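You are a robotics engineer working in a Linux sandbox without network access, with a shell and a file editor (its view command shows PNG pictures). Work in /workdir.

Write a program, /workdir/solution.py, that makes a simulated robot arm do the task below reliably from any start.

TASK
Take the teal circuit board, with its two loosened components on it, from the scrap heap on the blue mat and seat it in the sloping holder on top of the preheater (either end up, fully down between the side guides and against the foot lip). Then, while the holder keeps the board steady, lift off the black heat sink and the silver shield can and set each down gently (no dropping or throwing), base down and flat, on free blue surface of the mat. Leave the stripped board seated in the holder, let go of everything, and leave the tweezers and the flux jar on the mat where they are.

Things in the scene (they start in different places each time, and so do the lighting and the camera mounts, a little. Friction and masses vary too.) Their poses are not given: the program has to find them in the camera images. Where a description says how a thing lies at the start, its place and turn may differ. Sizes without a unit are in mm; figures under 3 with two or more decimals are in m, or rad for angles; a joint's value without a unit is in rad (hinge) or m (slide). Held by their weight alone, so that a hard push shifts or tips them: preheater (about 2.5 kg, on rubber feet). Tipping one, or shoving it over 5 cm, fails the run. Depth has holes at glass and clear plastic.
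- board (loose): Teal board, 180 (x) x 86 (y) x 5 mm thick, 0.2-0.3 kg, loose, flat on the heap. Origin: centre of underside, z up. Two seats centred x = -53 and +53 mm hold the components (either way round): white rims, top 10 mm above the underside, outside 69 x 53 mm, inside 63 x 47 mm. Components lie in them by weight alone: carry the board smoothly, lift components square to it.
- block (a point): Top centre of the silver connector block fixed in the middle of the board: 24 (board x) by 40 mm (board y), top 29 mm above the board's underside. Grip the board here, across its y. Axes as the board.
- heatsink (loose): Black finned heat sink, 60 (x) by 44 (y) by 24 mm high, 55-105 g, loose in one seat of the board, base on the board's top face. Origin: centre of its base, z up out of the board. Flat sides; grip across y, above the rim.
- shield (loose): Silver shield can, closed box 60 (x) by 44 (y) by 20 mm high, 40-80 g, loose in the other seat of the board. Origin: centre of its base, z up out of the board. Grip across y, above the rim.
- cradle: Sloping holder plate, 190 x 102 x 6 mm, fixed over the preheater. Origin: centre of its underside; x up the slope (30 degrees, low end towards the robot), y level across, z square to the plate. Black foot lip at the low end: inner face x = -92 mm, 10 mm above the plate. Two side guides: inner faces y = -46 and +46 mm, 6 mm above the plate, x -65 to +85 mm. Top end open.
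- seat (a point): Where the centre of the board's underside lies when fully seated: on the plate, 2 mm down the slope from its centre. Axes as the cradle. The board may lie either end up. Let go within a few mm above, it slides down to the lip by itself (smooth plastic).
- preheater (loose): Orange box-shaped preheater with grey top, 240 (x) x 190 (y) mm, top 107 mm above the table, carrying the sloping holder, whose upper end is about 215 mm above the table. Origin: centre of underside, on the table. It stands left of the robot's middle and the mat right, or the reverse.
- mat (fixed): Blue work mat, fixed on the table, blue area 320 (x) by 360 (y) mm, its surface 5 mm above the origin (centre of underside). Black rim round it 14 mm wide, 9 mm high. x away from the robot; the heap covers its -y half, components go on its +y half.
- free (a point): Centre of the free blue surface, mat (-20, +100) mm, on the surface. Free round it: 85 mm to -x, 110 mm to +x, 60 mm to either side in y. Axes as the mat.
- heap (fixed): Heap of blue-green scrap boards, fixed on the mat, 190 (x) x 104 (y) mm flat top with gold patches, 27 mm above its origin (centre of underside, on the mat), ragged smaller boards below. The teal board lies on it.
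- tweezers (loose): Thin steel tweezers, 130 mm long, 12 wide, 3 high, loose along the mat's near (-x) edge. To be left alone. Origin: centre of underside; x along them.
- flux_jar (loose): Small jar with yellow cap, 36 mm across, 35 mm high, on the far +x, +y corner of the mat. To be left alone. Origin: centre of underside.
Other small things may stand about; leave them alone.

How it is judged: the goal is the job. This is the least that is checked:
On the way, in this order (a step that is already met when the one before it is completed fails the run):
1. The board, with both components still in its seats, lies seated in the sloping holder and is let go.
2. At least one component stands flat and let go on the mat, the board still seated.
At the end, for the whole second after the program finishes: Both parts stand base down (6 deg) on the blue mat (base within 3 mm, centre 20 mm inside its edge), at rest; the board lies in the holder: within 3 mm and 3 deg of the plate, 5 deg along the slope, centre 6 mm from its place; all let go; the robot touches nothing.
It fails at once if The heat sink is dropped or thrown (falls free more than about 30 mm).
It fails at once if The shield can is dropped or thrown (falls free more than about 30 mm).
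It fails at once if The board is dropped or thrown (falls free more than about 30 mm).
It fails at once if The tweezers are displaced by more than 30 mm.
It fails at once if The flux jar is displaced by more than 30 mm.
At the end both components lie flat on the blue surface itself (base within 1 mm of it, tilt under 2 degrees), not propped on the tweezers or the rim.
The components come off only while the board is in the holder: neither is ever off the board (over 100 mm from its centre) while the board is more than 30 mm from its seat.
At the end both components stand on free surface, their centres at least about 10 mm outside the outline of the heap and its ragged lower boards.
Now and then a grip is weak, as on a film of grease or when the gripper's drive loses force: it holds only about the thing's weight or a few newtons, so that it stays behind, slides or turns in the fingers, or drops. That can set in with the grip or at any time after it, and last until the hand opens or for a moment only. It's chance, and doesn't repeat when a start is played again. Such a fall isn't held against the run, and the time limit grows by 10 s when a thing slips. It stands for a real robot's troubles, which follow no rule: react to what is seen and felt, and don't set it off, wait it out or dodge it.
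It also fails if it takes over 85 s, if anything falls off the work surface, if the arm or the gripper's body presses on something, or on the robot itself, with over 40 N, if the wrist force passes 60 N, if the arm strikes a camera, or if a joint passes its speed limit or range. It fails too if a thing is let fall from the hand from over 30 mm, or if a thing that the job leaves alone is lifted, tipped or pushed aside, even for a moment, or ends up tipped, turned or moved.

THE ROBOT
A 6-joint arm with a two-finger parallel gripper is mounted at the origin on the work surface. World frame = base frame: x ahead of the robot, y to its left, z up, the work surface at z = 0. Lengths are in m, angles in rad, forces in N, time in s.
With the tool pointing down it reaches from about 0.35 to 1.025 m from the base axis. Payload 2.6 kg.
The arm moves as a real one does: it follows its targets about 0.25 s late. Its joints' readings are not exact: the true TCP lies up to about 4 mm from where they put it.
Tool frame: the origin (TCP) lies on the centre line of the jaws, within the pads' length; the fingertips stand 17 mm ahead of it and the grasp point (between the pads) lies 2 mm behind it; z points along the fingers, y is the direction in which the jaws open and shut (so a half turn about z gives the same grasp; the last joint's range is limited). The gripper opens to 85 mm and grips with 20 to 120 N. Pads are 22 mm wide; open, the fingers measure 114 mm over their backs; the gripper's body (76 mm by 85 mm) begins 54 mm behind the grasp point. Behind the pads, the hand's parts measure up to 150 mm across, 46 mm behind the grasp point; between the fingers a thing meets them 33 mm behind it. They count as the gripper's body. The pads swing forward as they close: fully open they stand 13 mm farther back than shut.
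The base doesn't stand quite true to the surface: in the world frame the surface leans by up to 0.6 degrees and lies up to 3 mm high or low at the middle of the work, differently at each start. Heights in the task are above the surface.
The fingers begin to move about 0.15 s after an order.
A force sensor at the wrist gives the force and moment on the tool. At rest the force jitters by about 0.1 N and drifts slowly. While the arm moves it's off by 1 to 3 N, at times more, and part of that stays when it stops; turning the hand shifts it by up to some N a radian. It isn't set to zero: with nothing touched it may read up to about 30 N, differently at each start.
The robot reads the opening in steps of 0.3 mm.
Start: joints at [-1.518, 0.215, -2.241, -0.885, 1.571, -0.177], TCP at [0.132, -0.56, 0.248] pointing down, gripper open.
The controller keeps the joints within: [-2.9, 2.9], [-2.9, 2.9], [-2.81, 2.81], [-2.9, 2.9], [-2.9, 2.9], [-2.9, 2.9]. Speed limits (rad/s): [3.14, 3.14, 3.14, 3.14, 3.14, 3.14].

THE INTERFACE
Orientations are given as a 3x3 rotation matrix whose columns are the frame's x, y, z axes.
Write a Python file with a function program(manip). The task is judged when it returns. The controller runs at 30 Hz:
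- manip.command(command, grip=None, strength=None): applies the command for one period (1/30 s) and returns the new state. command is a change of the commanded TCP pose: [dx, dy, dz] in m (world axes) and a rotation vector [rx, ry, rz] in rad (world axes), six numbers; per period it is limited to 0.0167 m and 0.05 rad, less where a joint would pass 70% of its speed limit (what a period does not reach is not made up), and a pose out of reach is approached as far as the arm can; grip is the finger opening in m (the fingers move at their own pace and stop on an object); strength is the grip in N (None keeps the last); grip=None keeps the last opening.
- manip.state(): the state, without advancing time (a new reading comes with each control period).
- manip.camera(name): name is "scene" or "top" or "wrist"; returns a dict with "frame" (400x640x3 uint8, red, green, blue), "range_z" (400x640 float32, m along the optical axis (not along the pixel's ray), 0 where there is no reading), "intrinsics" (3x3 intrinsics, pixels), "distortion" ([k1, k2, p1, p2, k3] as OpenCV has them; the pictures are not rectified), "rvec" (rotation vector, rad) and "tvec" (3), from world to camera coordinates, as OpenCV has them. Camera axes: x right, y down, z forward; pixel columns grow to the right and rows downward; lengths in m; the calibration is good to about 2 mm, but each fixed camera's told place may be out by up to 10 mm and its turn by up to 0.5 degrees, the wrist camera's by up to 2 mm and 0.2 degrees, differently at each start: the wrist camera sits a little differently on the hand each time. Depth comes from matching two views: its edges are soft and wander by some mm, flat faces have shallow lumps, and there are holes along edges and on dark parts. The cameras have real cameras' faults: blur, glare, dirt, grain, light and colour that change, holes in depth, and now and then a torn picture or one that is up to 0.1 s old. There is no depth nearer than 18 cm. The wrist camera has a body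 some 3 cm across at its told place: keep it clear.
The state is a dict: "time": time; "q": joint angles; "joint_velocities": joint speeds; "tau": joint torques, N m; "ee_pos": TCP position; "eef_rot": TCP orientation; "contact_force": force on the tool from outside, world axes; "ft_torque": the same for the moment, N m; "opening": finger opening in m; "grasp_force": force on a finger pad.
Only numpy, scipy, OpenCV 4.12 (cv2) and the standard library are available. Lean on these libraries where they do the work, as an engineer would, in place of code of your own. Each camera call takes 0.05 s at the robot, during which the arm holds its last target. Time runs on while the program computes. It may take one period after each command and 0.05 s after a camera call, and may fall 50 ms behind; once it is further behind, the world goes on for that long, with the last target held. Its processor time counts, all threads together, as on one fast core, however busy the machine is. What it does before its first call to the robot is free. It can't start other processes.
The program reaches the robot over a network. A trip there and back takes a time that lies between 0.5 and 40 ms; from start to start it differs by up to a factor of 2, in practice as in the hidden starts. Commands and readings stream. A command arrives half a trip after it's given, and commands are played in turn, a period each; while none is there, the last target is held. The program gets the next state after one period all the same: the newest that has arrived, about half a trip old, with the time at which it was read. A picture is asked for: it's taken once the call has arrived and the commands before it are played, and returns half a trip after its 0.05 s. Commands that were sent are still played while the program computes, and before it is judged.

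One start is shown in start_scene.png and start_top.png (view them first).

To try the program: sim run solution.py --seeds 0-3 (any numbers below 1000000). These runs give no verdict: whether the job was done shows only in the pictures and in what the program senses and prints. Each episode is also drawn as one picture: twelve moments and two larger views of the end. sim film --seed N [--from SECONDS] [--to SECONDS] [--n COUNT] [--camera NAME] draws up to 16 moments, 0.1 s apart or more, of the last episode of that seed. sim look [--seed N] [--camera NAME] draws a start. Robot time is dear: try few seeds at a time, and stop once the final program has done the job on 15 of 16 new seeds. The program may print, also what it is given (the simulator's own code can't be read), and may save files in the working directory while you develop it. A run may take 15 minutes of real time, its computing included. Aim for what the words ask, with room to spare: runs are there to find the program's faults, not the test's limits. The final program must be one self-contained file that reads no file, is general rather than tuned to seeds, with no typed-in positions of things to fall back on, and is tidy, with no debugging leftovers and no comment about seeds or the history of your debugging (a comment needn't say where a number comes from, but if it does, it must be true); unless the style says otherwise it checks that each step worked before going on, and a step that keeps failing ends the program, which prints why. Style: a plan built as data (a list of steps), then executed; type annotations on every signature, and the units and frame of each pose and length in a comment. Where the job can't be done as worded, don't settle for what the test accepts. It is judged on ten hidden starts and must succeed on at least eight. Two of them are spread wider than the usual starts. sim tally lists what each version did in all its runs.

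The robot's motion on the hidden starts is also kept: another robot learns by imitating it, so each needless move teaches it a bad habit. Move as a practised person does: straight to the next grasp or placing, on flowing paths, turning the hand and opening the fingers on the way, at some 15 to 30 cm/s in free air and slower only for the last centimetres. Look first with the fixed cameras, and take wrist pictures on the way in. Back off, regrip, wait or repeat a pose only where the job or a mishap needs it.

```bash
cd /workdir; ls -la; sim --help; nproc; python3 -c "import cv2,scipy,numpy;print(cv2.__version__,scipy.__version__,numpy.__version__)"; python3 --version
```

View /workdir/start_scene.png

View /workdir/start_top.png

```text
total 732
drwxr-xr-x  3 agent agent   4096 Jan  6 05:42 .
drwxr-xr-x 23 root  root    4096 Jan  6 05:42 ..
drwxr-xr-x  2 agent agent   4096 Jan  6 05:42 pics
-rw-r--r--  1 agent agent 409578 Jan  1  1970 start_scene.png
-rw-r--r--  1 agent agent 325099 Jan  1  1970 start_top.png
usage: sim [-h] {run,look,film,tally} ...

positional arguments:
  {run,look,film,tally}

options:
  -h, --help            show this help message and exit
4
4.12.0 1.16.1 2.3.5
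Python 3.13.15
```

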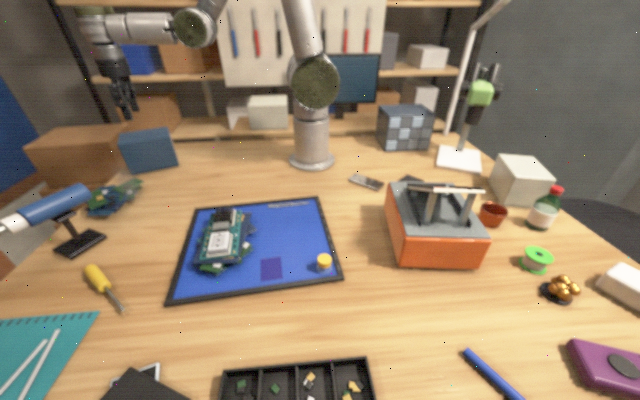

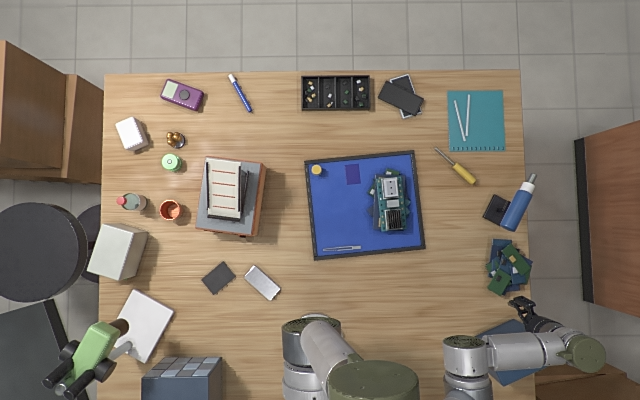

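```bash
cd /workdir; for c in run look film tally; do sim $c --help; done; ls pics; sim tally
```

```bash
cd /workdir; python3 -c "
import cv2
a=cv2.imread('start_top.png');b=cv2.imread('start_scene.png')
cv2.imwrite('/tmp/z.png',np:=cv2.vconcat([cv2.resize(a[130:280,170:450],None,fx=4,fy=4,interpolation=cv2.INTER_CUBIC),cv2.resize(b[160:310,150:510],(1120,467),interpolation=cv2.INTER_CUBIC)]))"
```

View /tmp/z.png

```text
usage: sim run [-h] [--seeds SEEDS] [--film] program

positional arguments:
  program

options:
  -h, --help     show this help message and exit
  --seeds SEEDS
  --film
usage: sim look [-h] [--seed SEED] [--camera CAMERA]

options:
  -h, --help       show this help message and exit
  --seed SEED
  --camera CAMERA
usage: sim film [-h] [--seed SEED] [--from START] [--to STOP] [--n N]
                [--camera CAMERA]

options:
  -h, --help       show this help message and exit
  --seed SEED
  --from START
  --to STOP
  --n N
  --camera CAMERA
usage: sim tally [-h] [program]

positional arguments:
  program

options:
  -h, --help  show this help message and exit
no runs yet
```

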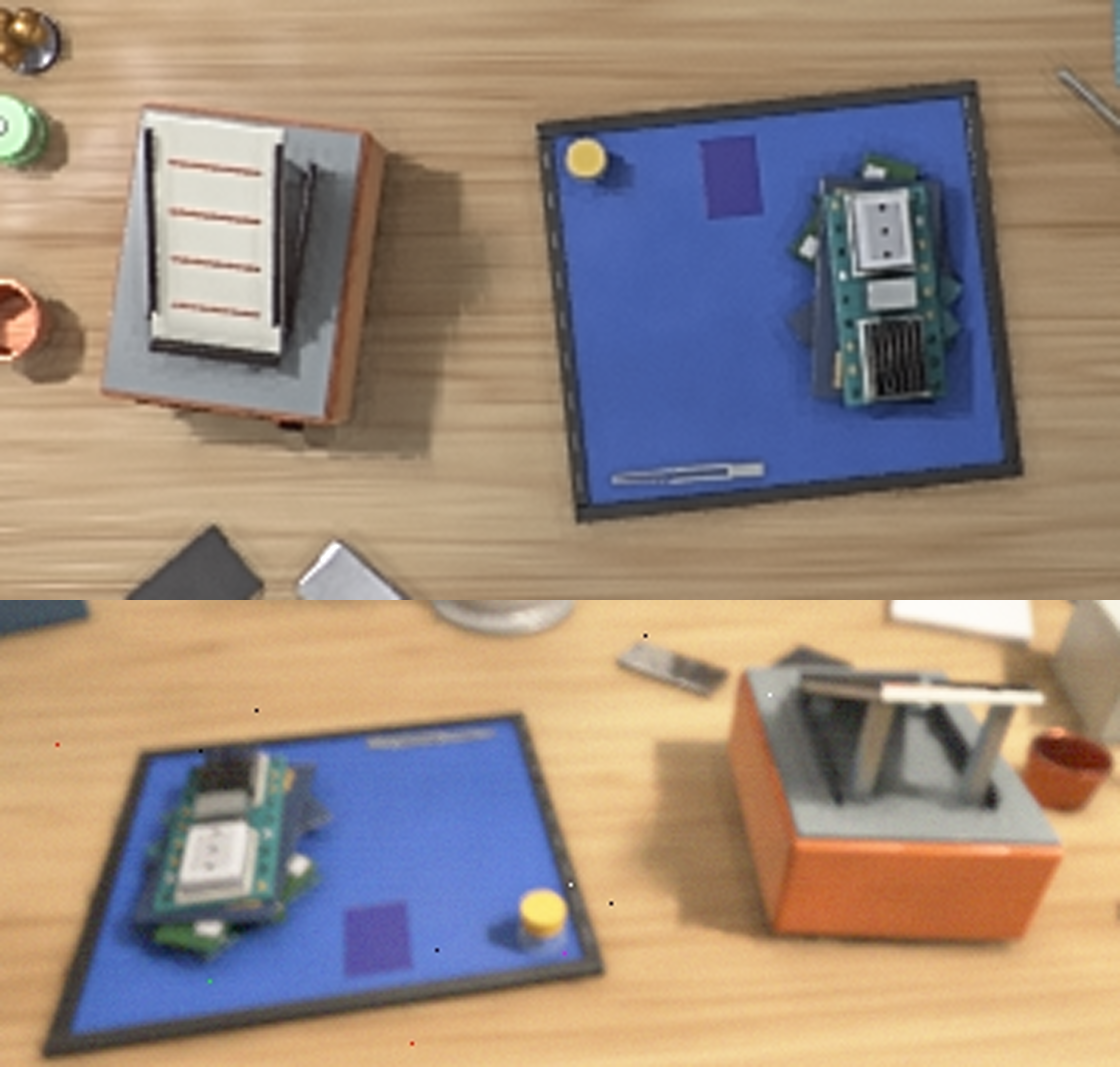

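```bash
cd /workdir; mkdir -p dev data; cat > dev/cap.py <<'E'
import pickle, numpy as np, time
def program(manip):
    d={'state':manip.state()}
    for n in ('top','scene','wrist'):
        d[n]=manip.camera(n)
    d['top2']=manip.camera('top')
    d['state2']=manip.state()
    k=int(abs(d['top']['tvec'][0])*1e7)%100000
    pickle.dump(d,open(f'data/cap_{k}.pkl','wb'))
    print(k, d['state'],d['state2']['time'])
    for n in ('top','scene','wrist'):
        print(n,{a:b for a,b in d[n].items() if a not in('frame','range_z')})
E
time sim run dev/cap.py --seeds 0-7 > /tmp/o.txt; head -60 /tmp/o.txt; ls -ltr data pics
```

```text
seed 0: ran (1.61 s)
  peaks (forces smoothed over 0.04 s; joint_speed as a share of its limit): {'wrist_N': 1.23, 'joint_speed': 0.0}
  printed:
    81349 {'time': 0.0, 'q': array([-1.51734815,  0.22065105, -2.24637512, -0.88091039,  1.57083232,
           -0.17751821]), 'joint_velocities': array([-0.00016143,  0.00722289, -0.00872884,  0.00728665, -0.00064317,
           -0.00033907]), 'tau': array([-3.10494251e-01, -3.45903902e+01,  2.18525322e+01, -6.50422319e+00,
           -2.39188232e-03,  7.91365733e-03]), 'ee_pos': array([ 0.13141439, -0.55554585,  0.2415944 ]), 'eef_rot': array([[ 2.28912190e-01, -9.73446761e-01, -7.82430209e-04],
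           [-9.73330392e-01, -2.28897121e-01,  1.52988984e-02],
           [-1.50717591e-02, -2.74054123e-03, -9.99882659e-01]]), 'contact_force': array([  7.86512698,  15.3926252 , -25.80024311]), 'ft_torque': array([ 0.52878925, -0.01963752,  0.15001735]), 'grasp_force': 0.0, 'opening': 0.08534} 0.3
    top {'intrinsics': array([[361.84166667,   0.        , 319.43333333],
           [  0.        , 361.36666667, 198.23333333],
           [  0.        ,   0.        ,   1.        ]]), 'distortion': array([-0.05131,  0.06301, -0.00028,  0.00131, -0.0217 ]), 'rvec': array([ 2.17312991, -2.1956875 ,  0.07220939]), 'tvec': array([-0.0081349 ,  0.50657843,  1.22778371])}
    scene {'intrinsics': array([[274. ,   0. , 319.5],
           [  0. , 274. , 199.5],
           [  0. ,   0. ,   1. ]]), 'distortion': array([-0.0076,  0.0103,  0.    ,  0.    ,  0.    ]), 'rvec': array([ 1.70089911,  1.57842768, -0.79019231]), 'tvec': array([-0.04022495, -0.18894785,  1.13868844])}
    wrist {'intrinsics': array([[278.11111111,   0.        , 319.5       ],
           [  0.        , 282.05555556, 199.5       ],
           [  0.        ,   0.        ,   1.        ]]), 'distortion': array([-0.0428, -0.001 ,  0.    ,  0.    ,  0.    ]), 'rvec': array([-0.35440904,  3.05875956,  0.44127557]), 'tvec': array([0.01992473, 0.51017126, 0.53317923])}
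seed 1: ran (1.58 s)
  peaks (forces smoothed over 0.04 s; joint_speed as a share of its limit): {'wrist_N': 0.06, 'joint_speed': 0.0}
  printed:
    62517 {'time': 0.0, 'q': array([-1.51755677,  0.21503202, -2.24672099, -0.8806212 ,  1.57078462,
           -0.17749581]), 'joint_velocities': array([-8.54454478e-06,  2.82551768e-04, -2.02220407e-03,  1.01940220e-03,
            9.79078239e-04,  4.82770096e-04]), 'tau': array([ 3.23102096e-01, -5.68703736e+01,  2.18730619e+01, -6.51172173e+00,
            3.57788209e-02,  1.84754292e-02]), 'ee_pos': array([ 0.1312996 , -0.55579218,  0.24452351]), 'eef_rot': array([[ 2.28690659e-01, -9.73498981e-01, -5.61673514e-04],
           [-9.73445968e-01, -2.28684160e-01,  1.03200282e-02],
           [-1.01749828e-02, -1.81333523e-03, -9.99946589e-01]]), 'contact_force': array([  2.36842754, -14.47756069,  -6.64763503]), 'ft_torque': array([ 0.04022593, -0.01566909,  0.05589875]), 'grasp_force': 0.0, 'opening': 0.08534} 0.275
    top {'intrinsics': array([[361.84166667,   0.        , 319.43333333],
           [  0.        , 361.36666667, 198.23333333],
           [  0.        ,   0.        ,   1.        ]]), 'distortion': array([-0.05131,  0.06301, -0.00028,  0.00131, -0.0217 ]), 'rvec': array([ 2.16111269, -2.20519759,  0.07434564]), 'tvec': array([0.01625171, 0.49793174, 1.24331354])}
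    scene {'intrinsics': array([[274. ,   0. , 319.5],
           [  0. , 274. , 199.5],
           [  0. ,   0. ,   1. ]]), 'distortion': array([-0.0076,  0.0103,  0.    ,  0.    ,  0.    ]), 'rvec': array([ 1.70166479,  1.49443718, -0.80101266]), 'tvec': array([-0.07515181, -0.17667297,  1.12606458])}
    wrist {'intrinsics': array([[278.11111111,   0.        , 319.5       ],
           [  0.        , 282.05555556, 199.5       ],
           [  0.        ,   0.        ,   1.        ]]), 'distortion': array([-0.0428, -0.001 ,  0.    ,  0.    ,  0.    ]), 'rvec': array([-0.35401371,  3.05964318,  0.43295193]), 'tvec': array([0.01961504, 0.51168766, 0.53371261])}
seed 2: ran (1.57 s)
  peaks (forces smoothed over 0.04 s; joint_speed as a share of its limit): {'wrist_N': 0.06, 'joint_speed': 0.0}
  printed:
    5205 {'time': 0.0, 'q': array([-1.51741947,  0.21505529, -2.24105074, -0.88052279,  1.57080366,
           -0.17748906]), 'joint_velocities': array([ 0.00076942, -0.0009795 ,  0.00081633, -0.00018046,  0.00042757,
           -0.00060212]), 'tau': array([-4.23316900e-01, -5.68706388e+01,  3.15311758e+01, -6.60441980e+00,
            3.58795667e-03, -1.44346783e-02]), 'ee_pos': array([ 0.13153404, -0.55865507,  0.24714526]), 'eef_rot': array([[ 2.28819944e-01, -9.73468732e-01, -2.48067812e-04],
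           [-9.73457367e-01, -2.28818491e-01,  4.78046643e-03],
           [-4.71039710e-03, -8.52382623e-04, -9.99988543e-01]]), 'contact_force': array([ -0.58558901,  -5.67855606, -22.08872999]), 'ft_torque': array([ 0.08971056, -0.33968839,  0.08568904]), 'grasp_force': 0.0, 'opening': 0.08534} 0.2667
    top {'intrinsics': array([[361.84166667,   0.        , 319.43333333],
           [  0.        , 361.36666667, 198.23333333],
           [  0.        ,   0.        ,   1.        ]]), 'distortion': array([-0.05131,  0.06301, -0.00028,  0.00131, -0.0217 ]), 'rvec': array([ 2.20543714, -2.17344169,  0.10512473]), 'tvec': array([-0.02052059,  0.50961084,  1.24803275])}
    scene {'intrinsics': array([[274. ,   0. , 319.5],
           [  0. , 274. , 199.5],
           [  0. ,   0. ,   1. ]]), 'distortion': array([-0.0076,  0.0103,  0.    ,  0.    ,  0.    ]), 'rvec': array([ 1.69419405,  1.58766896, -0.82964765]), 'tvec': array([-0.01653981, -0.20292067,  1.14303073])}
    wrist {'intrinsics': array([[278.11111111,   0.        , 319.5       ],
           [  0.        , 282.05555556, 199.5       ],
           [  0.        ,   0.        ,   1.        ]]), 'distortion': array([-0.0428, -0.001 ,  0.    ,  0.    ,  0.    ]), 'rvec': array([-0.35410776,  3.06051296,  0.42423421]), 'tvec': array([0.01886469, 0.51591276, 0.5343828 ])}
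seed 3: ran (1.57 s)
  peaks (forces smoothed over 0.04 s; joint_speed as a share of its limit): {'wrist_N': 0.4, 'joint_speed': 0.0}
  printed:
    8607 {'time': 0.0, 'q': array([-1.51735341,  0.22100126, -2.24119538, -0.88062267,  1.57085009,
           -0.1775003 ]), 'joint_velocities': array([-0.00024573,  0.00323568, -0.00486992,  0.00469999, -0.0006225 ,
           -0.0005407 ]), 'tau': array([-3.90564506e-01, -3.49114676e+01,  3.19081970e+01, -6.56808620e+00,
pics:
total 0

data:
total 56032
-rw-r--r-- 1 agent agent 7171041 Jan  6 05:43 cap_5205.pkl
-rw-r--r-- 1 agent agent 7171041 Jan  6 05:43 cap_62517.pkl
-rw-r--r-- 1 agent agent 7171041 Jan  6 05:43 cap_8607.pkl
-rw-r--r-- 1 agent agent 7171041 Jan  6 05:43 cap_81349.pkl
-rw-r--r-- 1 agent agent 7171041 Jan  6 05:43 cap_20400.pkl
-rw-r--r-- 1 agent agent 7171041 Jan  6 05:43 cap_45989.pkl
-rw-r--r-- 1 agent agent 7171041 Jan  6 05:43 cap_42601.pkl
-rw-r--r-- 1 agent agent 7171041 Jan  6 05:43 cap_45093.pkl

real	0m13.797s
user	0m0.021s
sys	0m0.012s
```

```bash
cd /workdir; grep -A2 -E '^seed' /tmp/o.txt | head -3; tail -5 /tmp/o.txt; i=0; for k in $(grep -oE "^    [0-9]+ \{" /tmp/o.txt | tr -d ' {'); do mv data/cap_$k.pkl data/s$i.pkl; i=$((i+1)); done
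cat > dev/util.py <<'E'
import pickle,numpy as np,cv2
from scipy.spatial.transform import Rotation as Rot
def load(p): return pickle.load(open(p,'rb'))
def cloud(c):
    h,w=c['range_z'].shape
    uv=np.stack(np.meshgrid(np.arange(w),np.arange(h)),-1).astype(np.float32).reshape(-1,1,2)
    n=cv2.undistortPoints(uv,c['intrinsics'],c['distortion']).reshape(h,w,2)
    P=np.dstack([n,np.ones((h,w))])*c['range_z'][...,None]
    R=cv2.Rodrigues(c['rvec'])[0]
    return (P-c['tvec'])@R
def hmap(c,lo=-0.01,hi=0.1):
    z=cloud(c)[...,2]
    im=cv2.applyColorMap(np.clip((z-lo)/(hi-lo)*255,0,255).astype(np.uint8),cv2.COLORMAP_TURBO)
    im[c['range_z']==0]=0
    return im
E
cd dev; python3 -c "
from util import *
rows=[]
for i in range(8):
    d=load(f'../data/s{i}.pkl');c=d['top']
    s=np.s_[90:310,130:510]
    rows.append(np.hstack([c['frame'][s][...,::-1],hmap(c,-.02,.23)[s]]))
    w=d['wrist'];R=cv2.Rodrigues(w['rvec'])[0];p=-R.T@w['tvec'];st=d['state']
    print(st['eef_rot'].T@(p-st['ee_pos']),(st['eef_rot'].T@R.T).round(3).tolist())
    for n in('top','scene'):
        R=cv2.Rodrigues(d[n]['rvec'])[0];print(n,-R.T@d[n]['tvec'])
cv2.imwrite('/tmp/a.png',cv2.resize(np.hstack([np.vstack(rows[:4]),np.vstack(rows[4:])]),None,fx=1.3,fy=1.3))
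cv2.imwrite('/tmp/b.png',np.vstack([np.hstack([d[n]['frame'][...,::-1],hmap(d[n],-.02,.23)]) for n in('wrist','scene')]))
"
```

View /tmp/a.png

View /tmp/b.png

```text
seed 0: ran (1.61 s)
  peaks (forces smoothed over 0.04 s; joint_speed as a share of its limit): {'wrist_N': 1.23, 'joint_speed': 0.0}
  printed:
           [  0. ,   0. ,   1. ]]), 'distortion': array([-0.0076,  0.0103,  0.    ,  0.    ,  0.    ]), 'rvec': array([ 1.71614379,  1.52489562, -0.82047864]), 'tvec': array([-0.04145443, -0.1828058 ,  1.11428432])}
    wrist {'intrinsics': array([[278.11111111,   0.        , 319.5       ],
           [  0.        , 282.05555556, 199.5       ],
           [  0.        ,   0.        ,   1.        ]]), 'distortion': array([-0.0428, -0.001 ,  0.    ,  0.    ,  0.    ]), 'rvec': array([-0.35416471,  3.06051077,  0.42421992]), 'tvec': array([0.01887052, 0.5159146 , 0.53438131])}
8 run
[ 0.06721869 -0.01846799 -0.12680155] [[-0.001, -0.963, -0.268], [1.0, -0.001, 0.001], [-0.001, -0.268, 0.963]]
top [ 0.42002211 -0.01710947  1.2599323 ]
scene [ 1.03197917 -0.05136032  0.51605409]
[ 0.06726826 -0.01847406 -0.12701135] [[-0.0, -0.964, -0.268], [1.0, -0.001, 0.001], [-0.001, -0.268, 0.964]]
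top [0.40791647 0.00268515 1.27578432]
scene [ 1.04028968 -0.06847641  0.466895  ]
[ 0.06729686 -0.01846133 -0.12705872] [[-0.0, -0.964, -0.267], [1.0, -0.001, 0.001], [-0.001, -0.267, 0.964]]
top [0.41002754 0.0081154  1.28433703]
scene [ 1.04903868 -0.04254533  0.49565853]
[ 0.06725525 -0.01847585 -0.1269749 ] [[-0.0, -0.964, -0.268], [1.0, -0.001, 0.001], [-0.001, -0.268, 0.964]]
top [ 0.41211246 -0.00321558  1.28197688]
scene [ 1.04549378 -0.05507844  0.50014684]
[ 0.06725716 -0.01847925 -0.12696165] [[-0.0, -0.964, -0.268], [1.0, -0.001, 0.001], [-0.001, -0.268, 0.964]]
top [ 0.40674209 -0.00944148  1.28034895]
scene [ 1.05052563 -0.02889029  0.49992163]
[ 0.06717604 -0.01842842 -0.12661944] [[-0.001, -0.963, -0.268], [1.0, -0.001, 0.001], [-0.001, -0.268, 0.963]]
top [0.40961475 0.00165104 1.26490388]
scene [ 1.0402176  -0.0624343   0.49647305]
[ 0.06730026 -0.01847606 -0.12706453] [[-0.0, -0.964, -0.267], [1.0, -0.001, 0.001], [-0.001, -0.267, 0.964]]
top [ 0.44384811 -0.01468914  1.27369479]
scene [ 1.03809528 -0.05179672  0.50414197]
[ 0.06729509 -0.01847445 -0.12706126] [[-0.0, -0.964, -0.267], [1.0, -0.001, 0.001], [-0.001, -0.267, 0.964]]
top [ 0.38723552 -0.01979285  1.26108527]
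scene [ 1.02283724 -0.06621899  0.47558912]
```

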